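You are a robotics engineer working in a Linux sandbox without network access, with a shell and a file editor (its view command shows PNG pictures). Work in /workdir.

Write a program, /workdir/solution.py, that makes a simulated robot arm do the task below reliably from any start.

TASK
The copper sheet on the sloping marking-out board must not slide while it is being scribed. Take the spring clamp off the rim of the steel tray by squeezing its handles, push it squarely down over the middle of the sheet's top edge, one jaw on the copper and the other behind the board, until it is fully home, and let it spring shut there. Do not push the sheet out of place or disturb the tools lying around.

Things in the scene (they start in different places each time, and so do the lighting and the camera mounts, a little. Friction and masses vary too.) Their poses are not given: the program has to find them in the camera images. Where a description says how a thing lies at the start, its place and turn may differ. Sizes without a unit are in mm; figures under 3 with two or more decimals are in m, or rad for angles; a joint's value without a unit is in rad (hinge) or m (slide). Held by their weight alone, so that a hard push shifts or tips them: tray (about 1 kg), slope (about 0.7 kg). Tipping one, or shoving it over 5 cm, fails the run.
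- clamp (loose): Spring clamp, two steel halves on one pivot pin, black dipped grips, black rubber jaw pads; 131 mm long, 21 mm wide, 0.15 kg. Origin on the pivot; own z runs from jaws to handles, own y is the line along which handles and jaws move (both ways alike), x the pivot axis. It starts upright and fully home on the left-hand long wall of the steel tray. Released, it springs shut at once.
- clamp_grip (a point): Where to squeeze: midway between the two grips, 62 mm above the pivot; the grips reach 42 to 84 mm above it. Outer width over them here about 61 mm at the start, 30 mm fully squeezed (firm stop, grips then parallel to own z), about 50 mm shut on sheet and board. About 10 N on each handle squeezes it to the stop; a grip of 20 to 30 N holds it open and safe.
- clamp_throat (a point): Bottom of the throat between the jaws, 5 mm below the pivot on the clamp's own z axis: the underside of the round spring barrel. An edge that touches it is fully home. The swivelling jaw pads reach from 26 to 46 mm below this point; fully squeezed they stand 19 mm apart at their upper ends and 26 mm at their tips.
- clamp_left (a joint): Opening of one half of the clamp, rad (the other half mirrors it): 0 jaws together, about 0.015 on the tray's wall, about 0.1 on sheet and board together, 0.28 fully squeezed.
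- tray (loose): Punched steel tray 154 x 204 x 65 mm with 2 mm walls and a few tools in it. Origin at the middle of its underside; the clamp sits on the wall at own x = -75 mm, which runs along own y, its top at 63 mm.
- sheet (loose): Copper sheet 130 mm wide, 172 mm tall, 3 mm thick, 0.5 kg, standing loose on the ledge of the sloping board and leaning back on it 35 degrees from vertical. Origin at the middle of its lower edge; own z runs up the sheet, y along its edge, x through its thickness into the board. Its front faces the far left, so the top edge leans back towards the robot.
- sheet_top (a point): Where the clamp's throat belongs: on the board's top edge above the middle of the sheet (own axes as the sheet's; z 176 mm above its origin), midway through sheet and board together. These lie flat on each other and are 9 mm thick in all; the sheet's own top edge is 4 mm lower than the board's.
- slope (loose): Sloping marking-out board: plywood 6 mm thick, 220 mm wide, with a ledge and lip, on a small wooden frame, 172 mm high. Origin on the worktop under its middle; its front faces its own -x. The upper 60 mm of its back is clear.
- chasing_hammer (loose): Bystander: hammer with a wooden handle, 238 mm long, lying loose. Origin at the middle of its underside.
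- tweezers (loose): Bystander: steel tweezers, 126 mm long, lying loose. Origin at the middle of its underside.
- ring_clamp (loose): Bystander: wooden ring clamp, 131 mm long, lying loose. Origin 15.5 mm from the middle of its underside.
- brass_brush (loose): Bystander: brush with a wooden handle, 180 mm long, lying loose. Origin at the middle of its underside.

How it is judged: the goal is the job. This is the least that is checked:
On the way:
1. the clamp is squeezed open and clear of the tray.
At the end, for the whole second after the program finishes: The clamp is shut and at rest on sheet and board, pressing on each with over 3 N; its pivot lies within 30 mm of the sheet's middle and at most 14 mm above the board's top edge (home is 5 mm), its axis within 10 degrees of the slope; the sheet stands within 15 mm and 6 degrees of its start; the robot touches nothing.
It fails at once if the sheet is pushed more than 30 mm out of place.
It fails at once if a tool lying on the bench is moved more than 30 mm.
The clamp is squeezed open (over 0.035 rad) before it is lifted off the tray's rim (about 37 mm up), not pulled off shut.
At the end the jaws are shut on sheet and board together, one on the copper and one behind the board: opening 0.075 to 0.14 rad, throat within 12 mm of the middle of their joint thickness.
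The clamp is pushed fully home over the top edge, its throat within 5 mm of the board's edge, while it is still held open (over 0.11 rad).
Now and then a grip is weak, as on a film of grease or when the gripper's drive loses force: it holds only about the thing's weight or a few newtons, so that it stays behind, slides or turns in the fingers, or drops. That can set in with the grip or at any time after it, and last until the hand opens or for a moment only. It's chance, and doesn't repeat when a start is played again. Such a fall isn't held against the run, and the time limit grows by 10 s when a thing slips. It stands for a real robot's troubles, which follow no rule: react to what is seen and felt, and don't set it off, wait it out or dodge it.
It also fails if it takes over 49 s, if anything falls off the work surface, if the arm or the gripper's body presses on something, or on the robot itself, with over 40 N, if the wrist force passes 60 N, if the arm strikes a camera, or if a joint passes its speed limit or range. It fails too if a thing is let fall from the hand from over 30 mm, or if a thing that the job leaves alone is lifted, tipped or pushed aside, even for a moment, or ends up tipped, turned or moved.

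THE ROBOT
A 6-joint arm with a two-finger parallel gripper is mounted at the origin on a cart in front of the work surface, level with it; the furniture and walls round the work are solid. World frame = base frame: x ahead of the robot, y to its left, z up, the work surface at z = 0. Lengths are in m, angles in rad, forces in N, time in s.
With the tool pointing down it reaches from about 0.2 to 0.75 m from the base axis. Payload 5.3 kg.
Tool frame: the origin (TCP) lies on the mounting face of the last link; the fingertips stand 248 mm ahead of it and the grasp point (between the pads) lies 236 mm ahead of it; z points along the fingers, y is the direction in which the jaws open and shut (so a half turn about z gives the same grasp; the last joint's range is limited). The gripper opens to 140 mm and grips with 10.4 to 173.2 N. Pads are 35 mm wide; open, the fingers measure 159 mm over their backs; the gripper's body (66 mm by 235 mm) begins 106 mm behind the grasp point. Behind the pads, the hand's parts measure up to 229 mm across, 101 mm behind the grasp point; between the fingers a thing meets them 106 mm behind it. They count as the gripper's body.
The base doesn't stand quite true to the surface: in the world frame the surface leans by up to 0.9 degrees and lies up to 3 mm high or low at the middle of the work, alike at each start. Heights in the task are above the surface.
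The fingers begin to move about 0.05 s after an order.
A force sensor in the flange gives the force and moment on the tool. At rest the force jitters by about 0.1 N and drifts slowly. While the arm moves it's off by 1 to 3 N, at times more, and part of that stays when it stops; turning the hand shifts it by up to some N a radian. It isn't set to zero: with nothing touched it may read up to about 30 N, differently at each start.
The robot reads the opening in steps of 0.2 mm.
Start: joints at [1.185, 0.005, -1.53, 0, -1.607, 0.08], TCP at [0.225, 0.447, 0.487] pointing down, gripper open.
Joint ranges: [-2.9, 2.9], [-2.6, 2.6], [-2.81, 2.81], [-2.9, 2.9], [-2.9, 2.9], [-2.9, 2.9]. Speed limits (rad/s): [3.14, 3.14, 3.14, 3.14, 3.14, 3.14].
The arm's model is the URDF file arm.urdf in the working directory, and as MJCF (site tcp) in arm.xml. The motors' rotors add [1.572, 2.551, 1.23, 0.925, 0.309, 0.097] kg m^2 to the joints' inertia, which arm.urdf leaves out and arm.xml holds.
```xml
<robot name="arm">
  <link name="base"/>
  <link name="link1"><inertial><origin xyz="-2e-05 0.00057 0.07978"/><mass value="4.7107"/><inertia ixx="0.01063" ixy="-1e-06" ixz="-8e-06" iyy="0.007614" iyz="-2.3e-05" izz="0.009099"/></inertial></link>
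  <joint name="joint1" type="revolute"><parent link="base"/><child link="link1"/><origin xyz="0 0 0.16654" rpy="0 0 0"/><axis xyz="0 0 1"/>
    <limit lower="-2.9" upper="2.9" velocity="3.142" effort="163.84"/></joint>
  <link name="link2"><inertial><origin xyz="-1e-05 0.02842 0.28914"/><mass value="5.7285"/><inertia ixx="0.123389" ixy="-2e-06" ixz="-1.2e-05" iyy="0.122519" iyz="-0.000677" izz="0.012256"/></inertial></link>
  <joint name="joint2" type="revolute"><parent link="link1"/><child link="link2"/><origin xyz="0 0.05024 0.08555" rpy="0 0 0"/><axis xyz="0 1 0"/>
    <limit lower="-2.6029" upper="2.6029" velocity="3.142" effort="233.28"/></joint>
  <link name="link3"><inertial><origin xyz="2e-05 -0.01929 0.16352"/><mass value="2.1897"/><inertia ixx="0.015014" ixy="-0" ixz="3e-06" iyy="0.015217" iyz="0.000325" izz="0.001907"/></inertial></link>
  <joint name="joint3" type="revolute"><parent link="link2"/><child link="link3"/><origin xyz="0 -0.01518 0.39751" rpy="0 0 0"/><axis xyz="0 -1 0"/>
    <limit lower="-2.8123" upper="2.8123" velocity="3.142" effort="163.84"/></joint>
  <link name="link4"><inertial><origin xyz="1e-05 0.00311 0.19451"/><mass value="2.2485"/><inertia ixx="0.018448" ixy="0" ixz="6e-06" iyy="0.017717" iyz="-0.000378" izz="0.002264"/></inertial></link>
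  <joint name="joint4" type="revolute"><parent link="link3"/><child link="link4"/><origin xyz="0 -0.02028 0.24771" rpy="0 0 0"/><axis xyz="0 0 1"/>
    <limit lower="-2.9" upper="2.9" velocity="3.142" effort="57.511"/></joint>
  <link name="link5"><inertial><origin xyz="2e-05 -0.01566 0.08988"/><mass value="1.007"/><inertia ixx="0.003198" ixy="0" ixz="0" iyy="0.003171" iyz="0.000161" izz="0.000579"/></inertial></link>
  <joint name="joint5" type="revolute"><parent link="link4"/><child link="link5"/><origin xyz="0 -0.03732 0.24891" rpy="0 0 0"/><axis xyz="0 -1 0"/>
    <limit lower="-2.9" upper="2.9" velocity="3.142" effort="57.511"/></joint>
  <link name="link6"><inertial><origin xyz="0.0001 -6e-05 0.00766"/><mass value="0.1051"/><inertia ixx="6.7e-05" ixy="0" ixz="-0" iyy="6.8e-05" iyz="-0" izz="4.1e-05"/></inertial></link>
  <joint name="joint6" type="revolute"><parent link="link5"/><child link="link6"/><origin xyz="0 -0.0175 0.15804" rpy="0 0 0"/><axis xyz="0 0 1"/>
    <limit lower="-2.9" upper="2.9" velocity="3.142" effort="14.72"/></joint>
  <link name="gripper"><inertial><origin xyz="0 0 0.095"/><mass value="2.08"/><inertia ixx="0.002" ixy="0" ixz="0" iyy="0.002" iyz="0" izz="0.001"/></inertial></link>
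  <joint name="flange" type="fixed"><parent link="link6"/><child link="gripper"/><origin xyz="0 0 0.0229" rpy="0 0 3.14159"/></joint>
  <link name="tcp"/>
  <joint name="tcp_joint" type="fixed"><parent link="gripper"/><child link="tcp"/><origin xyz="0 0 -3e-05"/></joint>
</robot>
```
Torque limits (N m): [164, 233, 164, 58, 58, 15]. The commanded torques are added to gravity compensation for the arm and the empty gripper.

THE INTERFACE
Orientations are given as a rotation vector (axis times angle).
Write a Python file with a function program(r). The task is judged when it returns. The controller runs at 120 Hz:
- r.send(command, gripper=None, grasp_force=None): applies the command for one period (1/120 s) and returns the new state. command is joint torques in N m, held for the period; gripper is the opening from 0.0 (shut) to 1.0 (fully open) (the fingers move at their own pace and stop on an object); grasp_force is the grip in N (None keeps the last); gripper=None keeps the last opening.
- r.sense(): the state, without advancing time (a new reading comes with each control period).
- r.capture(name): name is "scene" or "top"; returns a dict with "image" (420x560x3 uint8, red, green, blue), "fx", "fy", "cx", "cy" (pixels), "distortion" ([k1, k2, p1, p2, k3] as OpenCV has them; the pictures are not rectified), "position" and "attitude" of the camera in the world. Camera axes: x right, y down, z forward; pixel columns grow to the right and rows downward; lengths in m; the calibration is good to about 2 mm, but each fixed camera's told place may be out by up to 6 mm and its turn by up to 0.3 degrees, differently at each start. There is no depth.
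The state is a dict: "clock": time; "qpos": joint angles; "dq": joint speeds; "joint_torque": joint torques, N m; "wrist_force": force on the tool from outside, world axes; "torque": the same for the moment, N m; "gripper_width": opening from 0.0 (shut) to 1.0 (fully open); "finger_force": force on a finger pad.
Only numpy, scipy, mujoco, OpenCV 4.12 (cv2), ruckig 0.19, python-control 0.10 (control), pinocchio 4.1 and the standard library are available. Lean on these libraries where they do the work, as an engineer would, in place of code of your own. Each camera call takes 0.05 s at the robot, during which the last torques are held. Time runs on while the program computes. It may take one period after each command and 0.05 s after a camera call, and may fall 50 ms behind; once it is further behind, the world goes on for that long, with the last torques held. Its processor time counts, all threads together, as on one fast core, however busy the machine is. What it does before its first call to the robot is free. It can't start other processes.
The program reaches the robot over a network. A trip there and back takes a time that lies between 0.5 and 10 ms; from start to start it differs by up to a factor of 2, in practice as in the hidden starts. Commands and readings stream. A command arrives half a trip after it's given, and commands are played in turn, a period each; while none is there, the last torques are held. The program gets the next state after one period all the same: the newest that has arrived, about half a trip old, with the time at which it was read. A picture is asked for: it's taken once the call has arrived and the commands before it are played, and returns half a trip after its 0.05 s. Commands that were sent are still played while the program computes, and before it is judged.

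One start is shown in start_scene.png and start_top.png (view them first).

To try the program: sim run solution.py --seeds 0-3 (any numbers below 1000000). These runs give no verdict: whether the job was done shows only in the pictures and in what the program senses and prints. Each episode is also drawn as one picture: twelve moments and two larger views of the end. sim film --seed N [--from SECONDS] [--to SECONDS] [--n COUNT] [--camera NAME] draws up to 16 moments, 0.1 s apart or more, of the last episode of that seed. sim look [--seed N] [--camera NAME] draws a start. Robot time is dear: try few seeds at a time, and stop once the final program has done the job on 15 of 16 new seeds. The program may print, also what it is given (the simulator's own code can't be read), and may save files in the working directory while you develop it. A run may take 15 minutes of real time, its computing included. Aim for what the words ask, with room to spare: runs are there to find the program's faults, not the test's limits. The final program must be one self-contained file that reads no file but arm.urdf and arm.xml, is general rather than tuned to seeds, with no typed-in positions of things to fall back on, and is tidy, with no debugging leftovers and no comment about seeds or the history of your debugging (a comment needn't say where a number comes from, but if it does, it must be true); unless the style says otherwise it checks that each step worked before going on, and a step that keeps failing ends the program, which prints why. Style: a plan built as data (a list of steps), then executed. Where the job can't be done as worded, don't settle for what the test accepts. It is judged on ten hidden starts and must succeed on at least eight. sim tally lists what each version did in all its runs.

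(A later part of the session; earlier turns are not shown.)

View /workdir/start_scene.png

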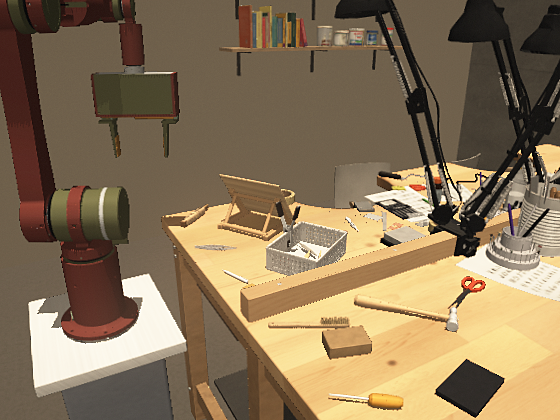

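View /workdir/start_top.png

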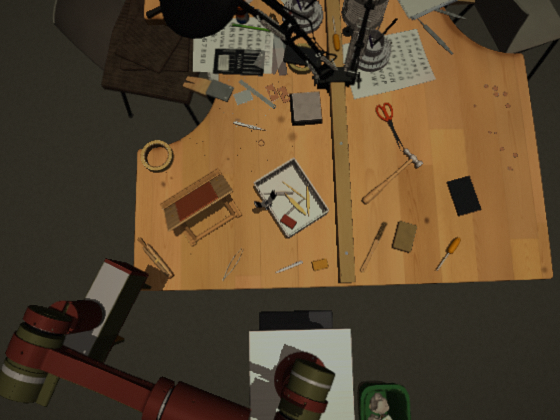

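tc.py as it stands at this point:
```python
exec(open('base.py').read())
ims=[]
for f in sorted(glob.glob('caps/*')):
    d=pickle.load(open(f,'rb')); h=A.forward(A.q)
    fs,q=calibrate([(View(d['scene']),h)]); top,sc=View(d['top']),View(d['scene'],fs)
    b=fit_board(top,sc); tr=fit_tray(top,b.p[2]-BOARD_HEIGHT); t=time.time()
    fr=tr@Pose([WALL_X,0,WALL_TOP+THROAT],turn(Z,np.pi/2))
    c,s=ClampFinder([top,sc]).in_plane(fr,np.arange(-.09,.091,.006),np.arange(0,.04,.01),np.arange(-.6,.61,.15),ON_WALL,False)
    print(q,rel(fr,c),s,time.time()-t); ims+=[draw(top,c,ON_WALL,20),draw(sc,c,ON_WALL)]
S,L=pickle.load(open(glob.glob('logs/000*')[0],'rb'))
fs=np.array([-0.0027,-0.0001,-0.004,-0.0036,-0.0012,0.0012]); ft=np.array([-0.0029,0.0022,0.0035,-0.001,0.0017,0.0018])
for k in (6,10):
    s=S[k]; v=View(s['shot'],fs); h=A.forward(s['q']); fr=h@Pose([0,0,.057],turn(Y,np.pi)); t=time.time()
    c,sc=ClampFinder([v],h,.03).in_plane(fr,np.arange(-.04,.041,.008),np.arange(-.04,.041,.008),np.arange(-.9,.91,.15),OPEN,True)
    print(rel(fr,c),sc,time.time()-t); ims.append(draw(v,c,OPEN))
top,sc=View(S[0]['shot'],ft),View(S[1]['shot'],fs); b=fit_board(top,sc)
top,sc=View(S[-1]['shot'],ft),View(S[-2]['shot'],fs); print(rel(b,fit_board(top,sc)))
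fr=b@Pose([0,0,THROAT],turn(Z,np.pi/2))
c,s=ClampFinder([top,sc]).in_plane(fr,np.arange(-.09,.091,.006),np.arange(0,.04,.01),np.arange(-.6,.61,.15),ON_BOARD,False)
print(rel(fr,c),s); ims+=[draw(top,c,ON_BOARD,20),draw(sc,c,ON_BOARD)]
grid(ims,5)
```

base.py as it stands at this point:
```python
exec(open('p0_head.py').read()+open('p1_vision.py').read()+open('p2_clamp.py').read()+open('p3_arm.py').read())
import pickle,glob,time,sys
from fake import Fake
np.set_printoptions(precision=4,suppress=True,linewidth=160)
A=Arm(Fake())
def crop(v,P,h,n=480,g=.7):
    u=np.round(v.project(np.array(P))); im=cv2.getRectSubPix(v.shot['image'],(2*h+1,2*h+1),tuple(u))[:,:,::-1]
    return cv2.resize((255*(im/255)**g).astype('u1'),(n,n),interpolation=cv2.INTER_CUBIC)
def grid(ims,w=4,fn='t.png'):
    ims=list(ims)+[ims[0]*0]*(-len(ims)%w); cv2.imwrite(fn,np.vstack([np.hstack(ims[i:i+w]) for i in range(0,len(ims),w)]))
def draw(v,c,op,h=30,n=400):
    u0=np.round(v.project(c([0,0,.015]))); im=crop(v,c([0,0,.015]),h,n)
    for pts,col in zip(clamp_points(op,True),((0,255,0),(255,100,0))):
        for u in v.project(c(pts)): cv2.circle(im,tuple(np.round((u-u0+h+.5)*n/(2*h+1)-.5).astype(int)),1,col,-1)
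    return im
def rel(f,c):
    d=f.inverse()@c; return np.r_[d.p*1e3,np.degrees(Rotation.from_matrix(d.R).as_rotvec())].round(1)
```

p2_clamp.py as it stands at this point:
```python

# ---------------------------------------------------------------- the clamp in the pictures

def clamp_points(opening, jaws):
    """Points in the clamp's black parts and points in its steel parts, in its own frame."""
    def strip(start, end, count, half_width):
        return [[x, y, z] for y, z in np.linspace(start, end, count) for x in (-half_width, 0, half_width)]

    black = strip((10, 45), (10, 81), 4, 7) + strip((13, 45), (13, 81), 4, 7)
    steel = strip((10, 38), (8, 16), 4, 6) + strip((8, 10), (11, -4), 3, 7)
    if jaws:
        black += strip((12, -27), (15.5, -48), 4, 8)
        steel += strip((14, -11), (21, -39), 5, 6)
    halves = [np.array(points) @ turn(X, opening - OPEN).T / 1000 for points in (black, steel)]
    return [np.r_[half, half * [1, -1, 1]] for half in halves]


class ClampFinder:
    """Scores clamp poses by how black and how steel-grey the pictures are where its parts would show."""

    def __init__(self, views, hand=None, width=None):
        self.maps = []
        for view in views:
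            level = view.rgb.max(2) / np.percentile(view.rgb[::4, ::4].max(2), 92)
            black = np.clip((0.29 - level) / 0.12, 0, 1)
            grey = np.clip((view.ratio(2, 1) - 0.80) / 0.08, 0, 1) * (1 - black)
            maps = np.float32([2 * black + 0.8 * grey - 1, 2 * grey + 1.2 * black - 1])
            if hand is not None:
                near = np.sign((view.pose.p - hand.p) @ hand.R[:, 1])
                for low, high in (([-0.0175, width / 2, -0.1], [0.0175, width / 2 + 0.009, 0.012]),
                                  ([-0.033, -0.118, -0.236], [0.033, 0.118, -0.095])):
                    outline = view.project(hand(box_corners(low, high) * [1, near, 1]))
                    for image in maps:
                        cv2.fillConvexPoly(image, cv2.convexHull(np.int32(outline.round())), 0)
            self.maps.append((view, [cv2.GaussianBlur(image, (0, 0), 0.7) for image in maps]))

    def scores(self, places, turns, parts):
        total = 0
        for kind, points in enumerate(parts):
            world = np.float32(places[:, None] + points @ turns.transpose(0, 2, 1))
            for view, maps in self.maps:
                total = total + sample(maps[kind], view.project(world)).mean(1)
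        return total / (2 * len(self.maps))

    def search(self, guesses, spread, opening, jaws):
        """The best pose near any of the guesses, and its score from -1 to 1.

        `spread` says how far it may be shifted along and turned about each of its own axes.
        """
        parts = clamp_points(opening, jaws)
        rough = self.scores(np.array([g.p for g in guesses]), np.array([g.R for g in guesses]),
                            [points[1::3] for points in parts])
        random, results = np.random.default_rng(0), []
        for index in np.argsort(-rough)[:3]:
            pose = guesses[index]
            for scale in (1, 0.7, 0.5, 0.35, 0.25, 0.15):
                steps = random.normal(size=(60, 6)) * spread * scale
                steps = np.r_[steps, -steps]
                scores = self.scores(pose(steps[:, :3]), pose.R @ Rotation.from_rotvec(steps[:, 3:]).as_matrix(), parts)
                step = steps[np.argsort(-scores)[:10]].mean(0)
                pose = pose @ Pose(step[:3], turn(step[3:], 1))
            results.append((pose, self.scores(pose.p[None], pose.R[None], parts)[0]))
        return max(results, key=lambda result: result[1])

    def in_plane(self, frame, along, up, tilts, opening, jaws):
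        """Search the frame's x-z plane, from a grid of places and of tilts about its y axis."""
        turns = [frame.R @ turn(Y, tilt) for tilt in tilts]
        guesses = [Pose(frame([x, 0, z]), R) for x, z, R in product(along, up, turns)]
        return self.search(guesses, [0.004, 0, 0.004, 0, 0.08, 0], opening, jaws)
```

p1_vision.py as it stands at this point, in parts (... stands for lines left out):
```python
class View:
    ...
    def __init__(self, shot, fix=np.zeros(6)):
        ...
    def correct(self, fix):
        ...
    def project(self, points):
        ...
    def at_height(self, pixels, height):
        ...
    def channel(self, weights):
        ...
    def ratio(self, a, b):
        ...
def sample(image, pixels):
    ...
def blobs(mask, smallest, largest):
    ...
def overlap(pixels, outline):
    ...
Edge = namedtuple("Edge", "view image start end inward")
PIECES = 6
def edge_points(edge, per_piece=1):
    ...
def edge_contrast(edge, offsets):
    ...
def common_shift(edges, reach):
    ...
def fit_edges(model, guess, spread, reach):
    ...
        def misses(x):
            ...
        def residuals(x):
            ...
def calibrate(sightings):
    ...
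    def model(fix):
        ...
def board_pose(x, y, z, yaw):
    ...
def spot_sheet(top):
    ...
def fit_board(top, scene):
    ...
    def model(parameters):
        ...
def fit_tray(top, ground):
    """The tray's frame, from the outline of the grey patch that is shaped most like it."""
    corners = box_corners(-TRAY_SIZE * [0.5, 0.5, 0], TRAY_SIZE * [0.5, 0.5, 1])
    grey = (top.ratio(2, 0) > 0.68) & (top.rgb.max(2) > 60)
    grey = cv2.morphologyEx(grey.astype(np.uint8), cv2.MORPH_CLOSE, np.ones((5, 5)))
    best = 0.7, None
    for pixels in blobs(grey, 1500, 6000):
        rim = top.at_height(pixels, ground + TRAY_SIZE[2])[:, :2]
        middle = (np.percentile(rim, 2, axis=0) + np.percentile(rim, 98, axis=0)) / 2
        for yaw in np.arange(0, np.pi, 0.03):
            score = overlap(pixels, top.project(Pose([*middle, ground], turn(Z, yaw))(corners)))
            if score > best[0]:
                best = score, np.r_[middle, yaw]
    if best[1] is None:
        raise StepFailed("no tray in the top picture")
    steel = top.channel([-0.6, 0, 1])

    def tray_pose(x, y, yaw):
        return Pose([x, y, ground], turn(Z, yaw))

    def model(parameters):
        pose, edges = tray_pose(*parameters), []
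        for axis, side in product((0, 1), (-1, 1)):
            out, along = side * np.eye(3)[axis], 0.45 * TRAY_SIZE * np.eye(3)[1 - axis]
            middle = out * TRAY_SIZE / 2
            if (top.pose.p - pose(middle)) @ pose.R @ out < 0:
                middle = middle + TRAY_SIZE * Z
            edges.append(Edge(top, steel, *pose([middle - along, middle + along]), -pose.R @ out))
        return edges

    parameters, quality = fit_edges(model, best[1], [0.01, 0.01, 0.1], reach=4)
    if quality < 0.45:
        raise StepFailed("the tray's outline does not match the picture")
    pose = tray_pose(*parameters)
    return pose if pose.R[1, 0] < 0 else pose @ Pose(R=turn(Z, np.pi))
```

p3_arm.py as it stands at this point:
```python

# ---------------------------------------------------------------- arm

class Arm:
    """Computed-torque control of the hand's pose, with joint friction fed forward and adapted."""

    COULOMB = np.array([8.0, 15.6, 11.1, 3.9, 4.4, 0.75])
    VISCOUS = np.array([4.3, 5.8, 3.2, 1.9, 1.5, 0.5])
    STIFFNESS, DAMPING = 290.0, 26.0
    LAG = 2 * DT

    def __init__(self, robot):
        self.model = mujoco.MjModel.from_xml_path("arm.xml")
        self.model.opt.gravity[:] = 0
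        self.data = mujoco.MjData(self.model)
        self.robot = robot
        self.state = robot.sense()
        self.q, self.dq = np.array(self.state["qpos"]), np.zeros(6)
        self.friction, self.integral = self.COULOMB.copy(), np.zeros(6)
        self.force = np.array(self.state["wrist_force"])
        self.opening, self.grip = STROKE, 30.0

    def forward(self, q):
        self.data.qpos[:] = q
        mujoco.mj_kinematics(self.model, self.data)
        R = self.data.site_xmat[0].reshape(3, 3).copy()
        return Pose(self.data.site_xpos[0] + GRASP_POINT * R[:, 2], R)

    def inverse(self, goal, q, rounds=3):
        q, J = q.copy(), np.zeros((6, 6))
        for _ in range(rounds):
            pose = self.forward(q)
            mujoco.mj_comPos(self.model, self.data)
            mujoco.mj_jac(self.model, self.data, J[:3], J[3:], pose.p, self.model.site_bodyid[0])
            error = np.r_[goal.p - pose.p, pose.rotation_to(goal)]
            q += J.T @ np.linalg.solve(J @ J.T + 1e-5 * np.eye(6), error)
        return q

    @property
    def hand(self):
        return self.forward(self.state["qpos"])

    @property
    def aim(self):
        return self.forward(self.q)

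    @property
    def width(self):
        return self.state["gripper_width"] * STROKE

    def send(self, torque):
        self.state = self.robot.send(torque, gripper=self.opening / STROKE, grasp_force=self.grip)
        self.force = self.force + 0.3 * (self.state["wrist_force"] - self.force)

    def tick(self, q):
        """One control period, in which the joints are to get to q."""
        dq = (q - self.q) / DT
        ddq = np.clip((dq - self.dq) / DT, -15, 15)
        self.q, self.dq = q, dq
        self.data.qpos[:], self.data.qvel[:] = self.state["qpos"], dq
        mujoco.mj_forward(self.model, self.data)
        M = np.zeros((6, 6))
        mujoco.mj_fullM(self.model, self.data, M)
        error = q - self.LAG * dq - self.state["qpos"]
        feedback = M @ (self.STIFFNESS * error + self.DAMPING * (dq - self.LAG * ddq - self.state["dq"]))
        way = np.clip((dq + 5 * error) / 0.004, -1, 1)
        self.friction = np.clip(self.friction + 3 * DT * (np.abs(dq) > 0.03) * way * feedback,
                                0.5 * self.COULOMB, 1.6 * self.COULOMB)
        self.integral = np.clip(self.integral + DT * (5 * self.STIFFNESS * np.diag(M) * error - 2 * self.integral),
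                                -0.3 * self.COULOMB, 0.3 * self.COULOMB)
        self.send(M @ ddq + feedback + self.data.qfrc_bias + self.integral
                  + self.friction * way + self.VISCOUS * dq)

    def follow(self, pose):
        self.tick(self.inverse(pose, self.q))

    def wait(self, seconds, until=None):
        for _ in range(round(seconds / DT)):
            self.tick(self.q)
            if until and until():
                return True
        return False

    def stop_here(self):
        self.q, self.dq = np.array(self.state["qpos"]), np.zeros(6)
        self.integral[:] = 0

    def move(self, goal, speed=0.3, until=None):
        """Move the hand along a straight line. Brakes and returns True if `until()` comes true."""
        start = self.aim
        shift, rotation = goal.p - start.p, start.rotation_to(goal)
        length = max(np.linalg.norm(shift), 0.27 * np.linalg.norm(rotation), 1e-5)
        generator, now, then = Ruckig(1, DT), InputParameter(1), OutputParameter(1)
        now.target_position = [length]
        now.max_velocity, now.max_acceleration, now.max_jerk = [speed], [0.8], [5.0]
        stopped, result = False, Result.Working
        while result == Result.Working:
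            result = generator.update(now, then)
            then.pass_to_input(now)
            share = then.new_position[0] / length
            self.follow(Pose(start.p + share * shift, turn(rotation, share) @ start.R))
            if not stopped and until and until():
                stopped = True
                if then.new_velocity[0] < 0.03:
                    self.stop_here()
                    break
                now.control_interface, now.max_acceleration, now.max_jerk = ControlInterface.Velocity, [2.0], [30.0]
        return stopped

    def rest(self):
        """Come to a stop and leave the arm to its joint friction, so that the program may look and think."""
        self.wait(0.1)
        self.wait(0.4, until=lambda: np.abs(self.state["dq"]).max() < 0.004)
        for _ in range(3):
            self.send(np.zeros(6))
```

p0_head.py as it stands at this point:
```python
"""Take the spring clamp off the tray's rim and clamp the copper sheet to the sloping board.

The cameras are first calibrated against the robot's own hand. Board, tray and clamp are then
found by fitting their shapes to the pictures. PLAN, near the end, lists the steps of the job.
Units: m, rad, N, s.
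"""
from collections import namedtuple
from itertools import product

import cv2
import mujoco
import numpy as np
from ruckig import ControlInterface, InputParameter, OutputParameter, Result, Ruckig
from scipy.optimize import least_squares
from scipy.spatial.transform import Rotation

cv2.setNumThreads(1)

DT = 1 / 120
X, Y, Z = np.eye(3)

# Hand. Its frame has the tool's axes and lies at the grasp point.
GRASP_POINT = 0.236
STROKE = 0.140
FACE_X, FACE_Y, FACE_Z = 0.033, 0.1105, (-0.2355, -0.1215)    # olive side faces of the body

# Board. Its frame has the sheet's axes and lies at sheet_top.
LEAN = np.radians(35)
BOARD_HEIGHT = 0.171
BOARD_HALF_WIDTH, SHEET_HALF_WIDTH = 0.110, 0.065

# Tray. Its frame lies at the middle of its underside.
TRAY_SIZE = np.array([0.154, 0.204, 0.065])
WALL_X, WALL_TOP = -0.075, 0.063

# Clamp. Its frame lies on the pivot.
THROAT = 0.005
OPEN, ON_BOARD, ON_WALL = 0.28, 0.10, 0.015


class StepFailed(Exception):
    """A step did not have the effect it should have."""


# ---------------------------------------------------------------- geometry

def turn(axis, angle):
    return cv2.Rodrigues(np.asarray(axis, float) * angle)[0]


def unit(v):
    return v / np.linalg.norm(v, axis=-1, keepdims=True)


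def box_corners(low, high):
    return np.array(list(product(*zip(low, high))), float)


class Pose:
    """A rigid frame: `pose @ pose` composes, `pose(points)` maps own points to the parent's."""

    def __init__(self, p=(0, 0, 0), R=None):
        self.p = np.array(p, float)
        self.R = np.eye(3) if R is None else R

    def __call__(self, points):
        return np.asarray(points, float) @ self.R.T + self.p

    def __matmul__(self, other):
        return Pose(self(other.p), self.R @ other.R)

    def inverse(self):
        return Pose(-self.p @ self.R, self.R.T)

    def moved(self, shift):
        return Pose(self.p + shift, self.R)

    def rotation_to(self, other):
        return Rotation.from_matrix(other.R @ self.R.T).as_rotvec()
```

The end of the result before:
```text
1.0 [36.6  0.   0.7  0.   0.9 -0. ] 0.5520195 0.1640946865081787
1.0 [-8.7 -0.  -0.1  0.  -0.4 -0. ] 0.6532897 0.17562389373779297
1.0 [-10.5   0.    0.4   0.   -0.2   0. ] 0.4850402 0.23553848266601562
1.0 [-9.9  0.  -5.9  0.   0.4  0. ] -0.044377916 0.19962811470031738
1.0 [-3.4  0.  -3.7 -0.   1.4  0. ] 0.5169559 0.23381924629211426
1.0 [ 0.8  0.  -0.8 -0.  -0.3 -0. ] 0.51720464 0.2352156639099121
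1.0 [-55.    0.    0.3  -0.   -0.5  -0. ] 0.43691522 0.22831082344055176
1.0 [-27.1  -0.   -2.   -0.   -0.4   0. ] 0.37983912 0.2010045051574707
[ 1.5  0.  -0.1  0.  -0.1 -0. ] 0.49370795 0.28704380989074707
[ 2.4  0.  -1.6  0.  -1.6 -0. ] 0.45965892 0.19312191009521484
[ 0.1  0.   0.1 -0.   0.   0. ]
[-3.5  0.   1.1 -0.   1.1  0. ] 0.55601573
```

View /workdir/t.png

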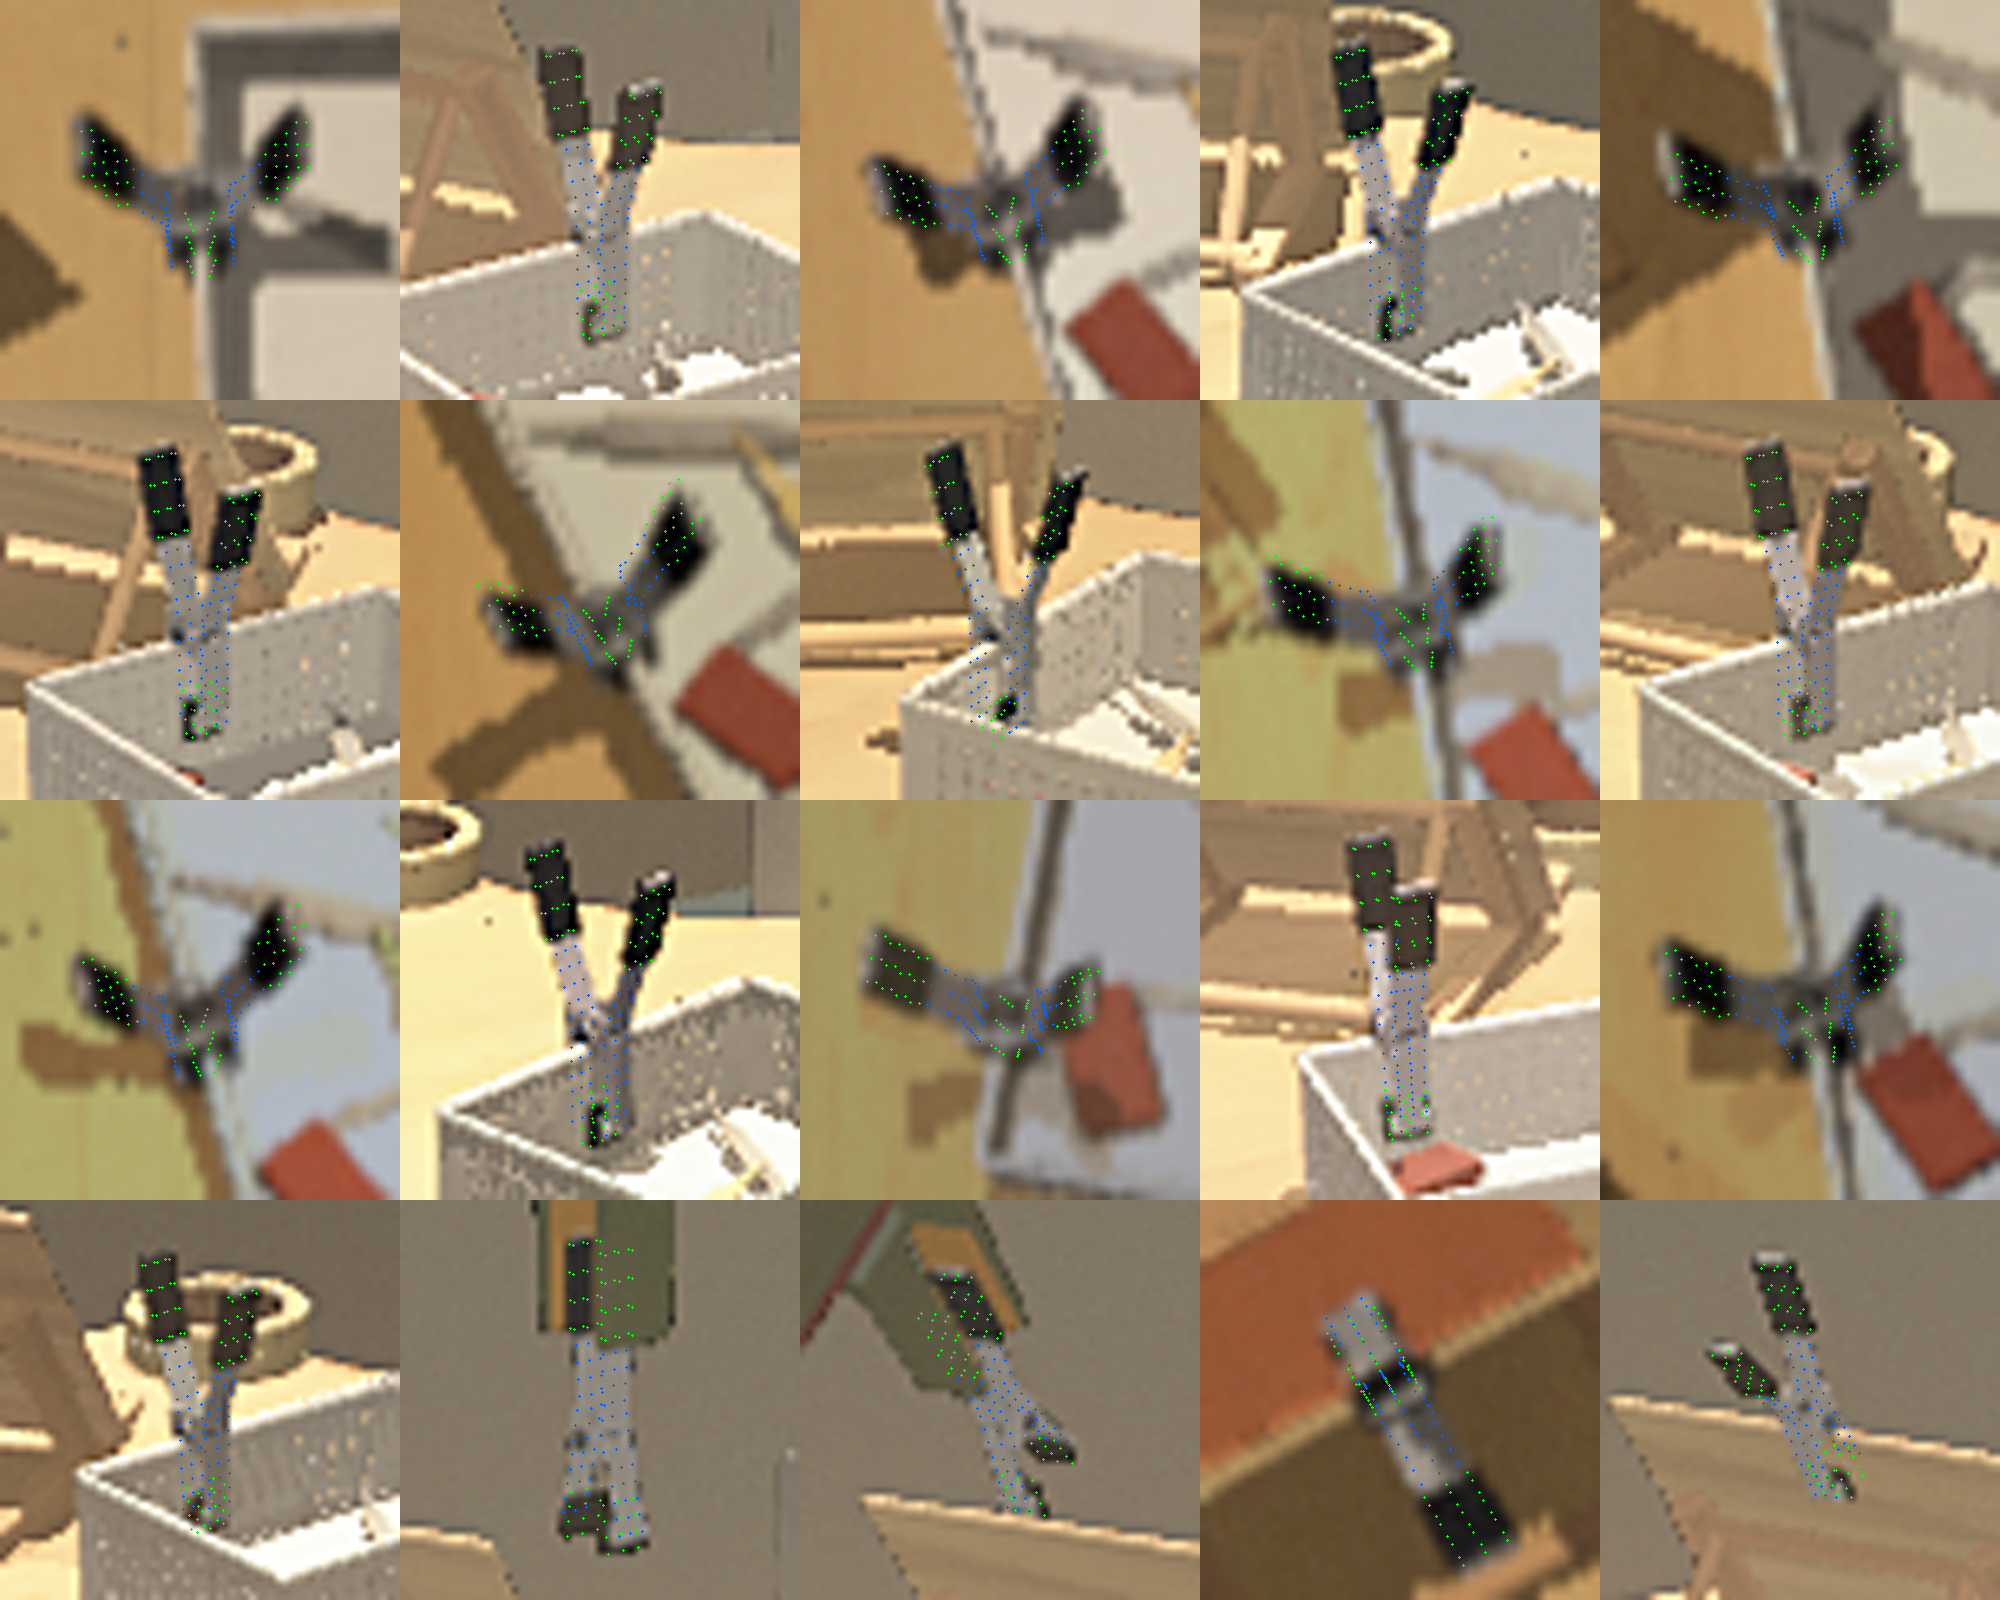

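```bash
cd /workdir; cat > tc2.py <<'E'
exec(open('base.py').read())
np.set_printoptions(precision=2)
for f in sorted(glob.glob('caps/*')):
    d=pickle.load(open(f,'rb')); h=A.forward(A.q)
    fs,q=calibrate([(View(d['scene']),h)]); top,sc=View(d['top']),View(d['scene'],fs)
    b=fit_board(top,sc); tr=fit_tray(top,b.p[2]-BOARD_HEIGHT); t=time.time()
    fr=tr@Pose([WALL_X,0,WALL_TOP+THROAT],turn(Z,np.pi/2))
    c,s=ClampFinder([top,sc]).in_plane(fr,np.arange(-.09,.091,.006),np.arange(0,.04,.01),np.arange(-.6,.61,.15),ON_WALL,False)
    bl,st=clamp_points(ON_WALL,False)
    T=tr(np.array([[x,y,.06] for x in np.linspace(-.06,.06,9) for y in np.linspace(-.09,.09,9)]))
    W=b(np.array([[0,y,z] for y in np.linspace(-.1,.1,9) for z in (.03,.06,.1)]))
    for n,v in(('top',top),('sc ',sc)):
        pc=lambda im,P:np.percentile(sample(im,v.project(P)),[20,50,80])
        r=v.ratio(2,1); lv=v.rgb.max(2)/np.percentile(v.rgb[::4,::4].max(2),92)
        print(n,'steel',pc(r,c(st)),'tray',pc(r,T),'bg',pc(r,W),'B/R tray',pc(v.ratio(2,0),T),'bg',pc(v.ratio(2,0),W)[1].round(2),'| black',pc(lv,c(bl)),'bg',pc(lv,W),'st',pc(lv,c(st)))
E
python tc2.py
```

```text
top steel [0.86 0.88 0.89] tray [0.82 0.84 0.85] bg [0.51 0.53 0.55] B/R tray [0.72 0.76 0.77] bg 0.37 | black [0.04 0.12 0.37] bg [0.34 0.35 0.37] st [0.32 0.4  0.52]
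sc  steel [0.87 0.89 0.89] tray [0.84 0.85 0.86] bg [0.79 0.79 0.8 ] B/R tray [0.75 0.77 0.78] bg 0.69 | black [0.15 0.17 0.18] bg [0.39 0.4  0.4 ] st [0.45 0.49 0.57]
top steel [0.9  0.91 0.93] tray [0.85 0.87 0.88] bg [0.52 0.53 0.56] B/R tray [0.75 0.79 0.81] bg 0.37 | black [0.03 0.12 0.33] bg [0.3  0.38 0.82] st [0.31 0.38 0.4 ]
sc  steel [0.9  0.92 0.93] tray [0.86 0.87 0.89] bg [0.8  0.8  0.81] B/R tray [0.8  0.81 0.84] bg 0.71 | black [0.05 0.07 0.13] bg [0.32 0.33 0.33] st [0.34 0.45 0.57]
top steel [0.84 0.85 0.87] tray [0.81 0.83 0.84] bg [0.49 0.51 0.52] B/R tray [0.7  0.75 0.76] bg 0.35 | black [0.03 0.12 0.24] bg [0.39 0.4  0.93] st [0.21 0.3  0.55]
sc  steel [0.86 0.89 0.9 ] tray [0.85 0.86 0.87] bg [0.79 0.79 0.8 ] B/R tray [0.77 0.78 0.78] bg 0.68 | black [0.04 0.06 0.11] bg [0.41 0.41 0.41] st [0.39 0.44 0.47]
top steel [0.74 0.81 0.83] tray [0.78 0.79 0.8 ] bg [0.46 0.47 0.49] B/R tray [0.68 0.72 0.74] bg 0.32 | black [0.03 0.18 0.75] bg [0.41 0.75 0.93] st [0.29 0.42 0.46]
sc  steel [0.7  0.84 0.85] tray [0.8  0.8  0.81] bg [0.74 0.74 0.74] B/R tray [0.71 0.71 0.72] bg 0.62 | black [0.05 0.07 0.26] bg [0.46 0.46 0.47] st [0.38 0.41 0.68]
top steel [0.89 0.92 0.94] tray [0.84 1.05 1.06] bg [0.49 0.51 0.52] B/R tray [0.74 1.09 1.11] bg 0.34 | black [0.04 0.19 0.63] bg [0.52 0.6  0.75] st [0.4  0.43 0.63]
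sc  steel [0.84 0.88 0.91] tray [0.82 0.82 0.84] bg [0.76 0.76 0.77] B/R tray [0.72 0.73 0.77] bg 0.65 | black [0.14 0.16 0.21] bg [0.37 0.37 0.38] st [0.37 0.45 0.65]
top steel [0.86 0.9  0.99] tray [0.8  1.   1.06] bg [0.47 0.51 0.52] B/R tray [0.7  1.02 1.1 ] bg 0.38 | black [0.04 0.17 0.51] bg [0.56 0.97 1.  ] st [0.36 0.47 0.53]
sc  steel [0.87 0.91 0.94] tray [0.82 0.82 0.88] bg [0.76 0.76 0.77] B/R tray [0.72 0.73 0.84] bg 0.63 | black [0.03 0.07 0.13] bg [0.34 0.35 0.35] st [0.27 0.4  0.67]
top steel [0.84 0.88 0.9 ] tray [0.82 1.02 1.03] bg [0.52 0.54 0.55] B/R tray [0.73 1.02 1.04] bg 0.38 | black [0.23 0.28 0.51] bg [0.67 0.7  0.79] st [0.46 0.52 0.57]
sc  steel [0.91 0.92 0.93] tray [0.86 0.87 0.88] bg [0.79 0.8  0.8 ] B/R tray [0.76 0.78 0.79] bg 0.69 | black [0.14 0.16 0.18] bg [0.42 0.42 0.43] st [0.48 0.49 0.61]
top steel [0.81 0.85 0.87] tray [0.83 0.99 1.04] bg [0.49 0.5  0.54] B/R tray [0.75 1.   1.06] bg 0.34 | black [0.04 0.12 0.36] bg [0.3  0.49 0.88] st [0.28 0.35 0.4 ]
sc  steel [0.83 0.85 0.87] tray [0.82 0.84 0.84] bg [0.77 0.78 0.79] B/R tray [0.72 0.74 0.75] bg 0.67 | black [0.12 0.13 0.14] bg [0.31 0.31 0.31] st [0.3  0.41 0.59]
```

```bash
cd /workdir; python - <<'E'
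def sub(f,a,b):
    s=open(f).read(); assert s.count(a)==1,(f,a,s.count(a)); open(f,'w').write(s.replace(a,b))
sub('p2_clamp.py','''            black = np.clip((0.29 - level) / 0.12, 0, 1)
            grey = np.clip((view.ratio(2, 1) - 0.80) / 0.08, 0, 1) * (1 - black)
''','''            blue = view.ratio(2, 1)
            backdrop = max(np.median(blue[:len(blue) // 2:4, ::4]), 0.65)
            grey = np.clip((blue - backdrop - 0.02) / 0.05, 0, 1)
            black = np.maximum(np.clip((0.29 - level) / 0.12, 0, 1), grey * np.clip((0.38 - level) / 0.2, 0, 1))
            grey *= 1 - black
''')
sub('p1_vision.py','''    grey = (top.ratio(2, 0) > 0.68) & (top.rgb.max(2) > 60)
    grey = cv2.morphologyEx(grey.astype(np.uint8), cv2.MORPH_CLOSE, np.ones((5, 5)))
    best = 0.7, None
    for pixels in blobs(grey, 1500, 6000):
        rim = top.at_height(pixels, ground + TRAY_SIZE[2])[:, :2]
''','''    masks = [np.uint8((top.ratio(2, 0) > limit) & (top.rgb.max(2) > 60)) for limit in (0.56, 0.68)]
    best = 0.7, None
    for pixels in (p for m in masks for p in blobs(cv2.morphologyEx(m, cv2.MORPH_CLOSE, np.ones((3, 3))), 1500, 6000)):
        rim = top.at_height(pixels[::3], ground + TRAY_SIZE[2])[:, :2]
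        pixels = cv2.convexHull(np.float32(pixels))
''')
sub('p3_arm.py','290.0, 26.0','230.0, 22.0')
sub('p3_arm.py','''        feedback = M @ (self.STIFFNESS * error + self.DAMPING * (dq - self.LAG * ddq - self.state["dq"]))
''','''        pull = self.STIFFNESS * error + self.DAMPING * (dq - self.LAG * ddq - self.state["dq"])
        pull, self.notch_state = lfilter(*self.NOTCH, [pull], axis=0, zi=self.notch_state)
        feedback = M @ pull[0]
''')
sub('p3_arm.py','''    LAG = 2 * DT
''','''    LAG = 2 * DT
    NOTCH = iirnotch(30, 1.2, fs=1 / DT)    # keeps the feedback off the joints' own ringing
''')
sub('p3_arm.py','''        self.force = np.array(''','''        self.notch_state = np.zeros((2, 6))
        self.force = np.array(''')
sub('p3_arm.py','''        self.integral[:] = 0
''','''        self.integral[:] = self.notch_state[:] = 0
''')
sub('p0_head.py','from scipy.spatial','from scipy.signal import iirnotch, lfilter\nfrom scipy.spatial')
sub('p0_head.py','THROAT = 0.005\n','THROAT, JAW_TIPS, GRIP_HEIGHT = 0.005, 0.051, 0.056\nHANDLE_TIP = np.array([0.015, 0.084])    # (y, z) of a handle\'s outer tip when fully squeezed\n')
E
cat > p4_job.py <<'E'

# ---------------------------------------------------------------- the job

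def handle_tip_height(width):
    """How far above the pivot the handles' tips stand when they are this far apart."""
    return np.sqrt(HANDLE_TIP @ HANDLE_TIP - (np.clip(width, 0.030, 0.073) / 2) ** 2)


def tilt_between(a, b):
    return np.arccos(np.clip(a.R[:, 2] @ b.R[:, 2], -1, 1))


HALF_TURN = Pose(R=turn(Z, np.pi))
FROM_ABOVE = Pose([0, 0, GRIP_HEIGHT], turn(Y, np.pi))    # the hand in the clamp's frame


class Job:
    """What is known about the scene, and one method for each step of the plan."""

    def __init__(self, robot):
        self.robot, self.arm = robot, Arm(robot)
        self.start = self.arm.hand
        self.fixes = {"top": np.zeros(6), "scene": np.zeros(6)}
        self.top = self.scene = self.board = self.tray = self.clamp = self.held = None

    def say(self, text):
        print(f"{self.arm.state['clock']:5.1f} s  {text}")

    def look(self, *names):
        self.arm.rest()
        return [View(self.robot.capture(name), self.fixes[name]) for name in names]

    def nearer(self, hand):
        """This hand pose or its twin, half a turn about the fingers, whichever is the smaller turn away."""
        return min(hand, hand @ HALF_TURN, key=lambda pose: np.linalg.norm(self.arm.aim.rotation_to(pose)))

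    def seat(self):
        """Where the clamp belongs."""
        return self.board @ Pose([0, 0, THROAT], turn(Z, np.pi / 2))

    def grip_lost(self):
        return not 0.026 < self.arm.width < 0.034

    def require_grip(self):
        if self.grip_lost():
            raise StepFailed(f"the clamp is not held open (fingers {1000 * self.arm.width:.0f} mm apart)")

    def survey(self):
        self.top, self.scene = self.look("top", "scene")
        self.board = board_pose(*spot_sheet(self.top))

    def calibrate_cameras(self):
        """Show the hand's side faces to both cameras, just above the board."""
        away = self.board.p - self.scene.pose.p
        R = turn(Z, np.arctan2(away[1], away[0])) @ turn(Y, -0.8) @ turn(X, np.pi)
        self.arm.move(self.nearer(Pose(self.board.p + [0, -0.03, 0.1], R)))
        top, scene = self.look("top", "scene")
        for name, sightings in (("top", [(top, self.arm.hand)]),
                                ("scene", [(scene, self.arm.hand), (self.scene, self.start)])):
            self.fixes[name], quality = calibrate(sightings)
            print(name, self.fixes[name], quality)
            if quality < 0.7:
                raise StepFailed(f"the hand was not recognised in the {name} picture")
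        self.top.correct(self.fixes["top"])
        self.scene.correct(self.fixes["scene"])

    def locate(self):
        self.board = fit_board(self.top, self.scene)
        self.tray = fit_tray(self.top, self.board.p[2] - BOARD_HEIGHT)
        rim = self.tray @ Pose([WALL_X, 0, WALL_TOP + THROAT], turn(Z, np.pi / 2))
        self.clamp, score = ClampFinder([self.top, self.scene]).in_plane(
            rim, np.arange(-0.09, 0.091, 0.006), np.arange(0, 0.04, 0.01), np.arange(-0.6, 0.61, 0.15), ON_WALL, False)
        print(self.board.p, rel(rim, self.clamp), score)
        if score < 0.15:
            raise StepFailed("the clamp is not on the tray's rim")
        if tilt_between(rim, self.clamp) < 0.05:
            self.clamp.R = rim.R

    def reach(self):
        arm = self.arm
        arm.opening = 0.1
        hand = self.nearer(self.clamp @ FROM_ABOVE)
        self.held = hand.inverse() @ self.clamp
        up = self.clamp.R[:, 2]
        hand = hand.moved((handle_tip_height(0.073) - HANDLE_TIP[1]) * up)
        arm.move(hand.moved(0.08 * up))
        idle = arm.force
        if arm.move(hand, 0.12, until=lambda: np.linalg.norm(arm.force - idle) > 8):
            raise StepFailed("the fingers met something on the way to the handles")

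    def squeeze(self):
        """Close the fingers, and rise with the handles' tips so that they don't press the clamp down."""
        arm, start, up, rise = self.arm, self.arm.aim, self.clamp.R[:, 2], 0
        for arm.opening in np.r_[np.linspace(0.085, 0.02, 150), np.full(30, 0.02)]:
            rise += 0.25 * (1.15 * (handle_tip_height(arm.width) - handle_tip_height(0.073)) - rise)
            arm.follow(start.moved(rise * up))
        self.require_grip()

    def lift(self):
        arm = self.arm
        arm.move(arm.aim.moved(0.06 * self.clamp.R[:, 2]), 0.1, until=self.grip_lost)
        self.require_grip()
        arm.move(arm.aim.moved((self.board.p[2] + 0.14 - arm.aim.p[2]) * Z), until=self.grip_lost)
        self.require_grip()

    def over_seat(self, height):
        """The hand pose that holds the clamp square to the board, this far above its seat."""
        seat = self.seat() @ Pose([0, 0, height])
        return min((seat @ twin @ self.held.inverse() for twin in (Pose(), HALF_TURN)),
                   key=lambda pose: np.linalg.norm(self.arm.aim.rotation_to(pose)))

    def carry(self):
        self.arm.move(self.over_seat(0.075), until=self.grip_lost)
        self.require_grip()

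    def check_hold(self):
        """See whether the clamp has slid or turned in the fingers."""
        views, hand = self.look("scene"), self.arm.hand
        expected, shifts = hand @ self.held, np.arange(-0.04, 0.041, 0.008)
        seen, score = ClampFinder(views, hand, self.arm.width).in_plane(
            expected, shifts, shifts, np.arange(-0.9, 0.91, 0.15), OPEN, True)
        print(rel(expected, seen), score)
        self.require_grip()

    def push_home(self):
        arm, up = self.arm, self.board.R[:, 2]
        arm.wait(0.1)
        idle = arm.force

        def pressing():
            return (arm.force - idle) @ up > 3.5 or self.grip_lost()

        touched = (arm.move(self.over_seat(0.01), 0.04, until=pressing)
                   or arm.move(self.over_seat(-0.012), 0.01, until=pressing))
        self.require_grip()
        print(touched, rel(self.seat(), arm.hand @ self.held))
        self.idle = idle

    def release(self):
        """Ease the fingers open, following the handles' tips down so that the throat stays on the edge."""
        arm, start, up = self.arm, self.arm.aim, self.board.R[:, 2]
        sink = give = 0
        shut_at = None
        for arm.opening in np.linspace(0.028, 0.078, 150):
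            if shut_at is None:
                give = np.clip(give + 0.0008 * DT * ((arm.force - self.idle) @ up - 2.5), -0.002, 0.003)
                sink += 0.3 * (HANDLE_TIP[1] - handle_tip_height(min(arm.width, 0.058)) - give - sink)
                if arm.state["finger_force"] < 0.5:
                    shut_at = arm.width
            arm.follow(start.moved(-sink * up))
        arm.opening = 0.09
        print("shut at", shut_at, sink)

    def withdraw(self):
        arm = self.arm
        arm.move(arm.aim @ Pose([0, 0, -0.07]), 0.15)
        arm.move(arm.aim.moved(0.08 * self.board.R[:, 0] * [1, 1, 0] + 0.03 * Z))

    def verify(self):
        top, scene = self.look("top", "scene")
        board = fit_board(top, scene)
        clamp, score = ClampFinder([top, scene]).in_plane(
            self.seat(), np.arange(-0.09, 0.091, 0.006), np.arange(0, 0.04, 0.01), np.arange(-0.6, 0.61, 0.15), ON_BOARD, False)
        print(rel(self.board, board), rel(self.seat(), clamp), score)


PLAN = [Job.survey, Job.calibrate_cameras, Job.locate, Job.reach, Job.squeeze, Job.lift, Job.carry, Job.check_hold,
        Job.push_home, Job.release, Job.withdraw, Job.verify]


def rel(f,c):
    d=f.inverse()@c; return np.r_[d.p*1e3,np.degrees(Rotation.from_matrix(d.R).as_rotvec())].round(1)

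def program(r):
    job = Job(r)
    for step in PLAN:
        try:
            step(job)
        except StepFailed as e:
            job.say(f"{step.__name__}: {e}")
            for i in range(4):
                job.look("top","scene"); job.arm.wait(.3); print(job.arm.width, job.arm.state['finger_force'])
                if i==1: job.arm.grip=60
            return
    job.say("done")
E
cat > mk.sh <<'E'
cat p0_head.py p1_vision.py p2_clamp.py p3_arm.py p4_job.py > solution.py; cat solution.py $1 rec.py > run.py
E
python tc.py; sh mk.sh; time sim run run.py --seeds 1-4
```

```text
1.0 [36.3 -0.   0.8 -0.   1.   0. ] 0.6120481 0.3304939270019531
1.0 [-8.7 -0.  -0.4 -0.  -0.4  0. ] 0.64689136 0.21860527992248535
1.0 [-8.5  0.   0.1 -0.  -2.3  0. ] 0.6061206 0.22459673881530762
1.0 [-9.   0.  -6.7  0.   1.   0. ] 0.43680447 0.21454715728759766
1.0 [-3.3 -0.  -3.9  0.   1.2  0. ] 0.55152094 0.36501193046569824
1.0 [ 1.  -0.  -0.8  0.  -0.4  0. ] 0.5308215 0.20258522033691406
1.0 [-54.9  -0.    0.2  -0.   -0.5  -0. ] 0.44022018 0.2096874713897705
1.0 [-27.8   0.   -2.4  -0.    0.    0. ] 0.52406216 0.20698046684265137
[ 1.6  0.  -0.3  0.  -0.1 -0. ] 0.49014384 0.270033597946167
[ 2.6  0.  -1.5  0.  -1.4  0. ] 0.4634352 0.14386558532714844
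[ 0.1  0.   0.1 -0.   0.   0. ]
[-3.1  0.   0.2 -0.   0.7 -0. ] 0.61429685
seed 1: ran (17.62 s, 0.51 s of it while the program computed)
  peaks (forces smoothed over 0.04 s; joint_speed as a share of its limit): {'wrist_N': 4.09, 'joint_speed': 0.45}
  printed:
    top [ 0.0013 -0.0015  0.0052 -0.0034 -0.0018  0.0005] 0.9583333333333334
    scene [-0.0025 -0.0012 -0.0014  0.0001  0.0008 -0.0003] 1.0
    [0.5775 0.2856 0.1667] [-19.   -0.    0.6  -0.    0.1  -0. ] 0.6225176
    [-1.   0.  -3.9 -0.  -2.  -0. ] 0.21428001
    True [-1.8 -0.9  0.9 -0.1  0.2  0. ]
    shut at 0.05920712758374911 0.004322969295041293
    [ 0.2  0.  -0.3  0.  -0.  -0. ] [-1.9  0.  -2.3 -0.   0.   0. ] 0.5093606
     16.1 s  done
    logs/001_289233.pkl
seed 2: ran (18.05 s, 0.5 s of it while the program computed)
  peaks (forces smoothed over 0.04 s; joint_speed as a share of its limit): {'wrist_N': 4.22, 'joint_speed': 0.52}
  printed:
    top [-0.0025  0.0015  0.0018 -0.0009  0.002   0.0012] 0.7916666666666666
    scene [-0.0004 -0.0055 -0.0014 -0.0008  0.0005 -0.0022] 1.0
    [0.5263 0.3149 0.167 ] [-6.  -0.  -2.1  0.  -1.5  0. ] 0.6733768
    [-4.2  0.  -0.  -0.   1.7 -0. ] 0.40557063
    True [-0.3  1.4 -0.7  0.2  0.  -0. ]
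    shut at 0.05920712758374911 0.0039922869545568306
    [ 0.1  0.  -0.1 -0.  -0.   0. ] [-5.9  0.  -2.9 -0.   1.9 -0. ] 0.4269509
     16.5 s  done
    logs/003_275785.pkl
seed 3: ran (17.72 s, 0.45 s of it while the program computed)
  peaks (forces smoothed over 0.04 s; joint_speed as a share of its limit): {'wrist_N': 4.17, 'joint_speed': 0.54}
  printed:
    top [-0.0004  0.0038  0.0036  0.0005  0.0004  0.0005] 1.0
    scene [-0.001  -0.0057 -0.0001  0.0041  0.0025 -0.0023] 1.0
    [0.4978 0.3176 0.1674] [-9.2 -0.  -1.5  0.  -0.1  0. ] 0.64505816
    [-0.7  0.  -1.9 -0.   0.4  0. ] 0.25138354
    True [ 1.   1.  -1.3  0.1 -0.1 -0. ]
    shut at 0.05920712758374911 0.0041156374278055845
    [ 0.1 -0.  -0.   0.   0.  -0. ] [ 0.3  0.  -5.7 -0.   0.1 -0. ] 0.40430644
     16.2 s  done
    logs/002_290985.pkl
seed 4: ran (17.93 s, 0.54 s of it while the program computed)
  peaks (forces smoothed over 0.04 s; joint_speed as a share of its limit): {'wrist_N': 4.18, 'joint_speed': 0.52}
  printed:
    top [ 0.0016  0.001   0.0073 -0.0014 -0.0023  0.002 ] 1.0
    scene [ 0.0007 -0.0031 -0.0021  0.0006  0.0006 -0.0033] 1.0
    [0.5476 0.3262 0.1657] [-8.9  0.   0.4  0.  -0.7 -0. ] 0.6185598
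    [-3.3  0.  -1.   0.   2.   0. ] 0.40789545
    True [-0.4  0.4  0.8  0.   0.   0. ]
    shut at 0.05920712758374911 0.004260621171543175
    [ 0.  -0.1  0.2  0.   0.  -0. ] [-3.1 -0.  -4.3 -0.   1.3  0. ] 0.3029608
     16.4 s  done
    logs/004_291390.pkl
seed 1 drawn, picture: /workdir/pics/film_15_1.png
seed 2 drawn, picture: /workdir/pics/film_15_2.png
seed 3 drawn, picture: /workdir/pics/film_15_3.png
seed 4 drawn, picture: /workdir/pics/film_15_4.png
4 run

real	2m3.464s
user	0m0.112s
sys	0m0.027s
```

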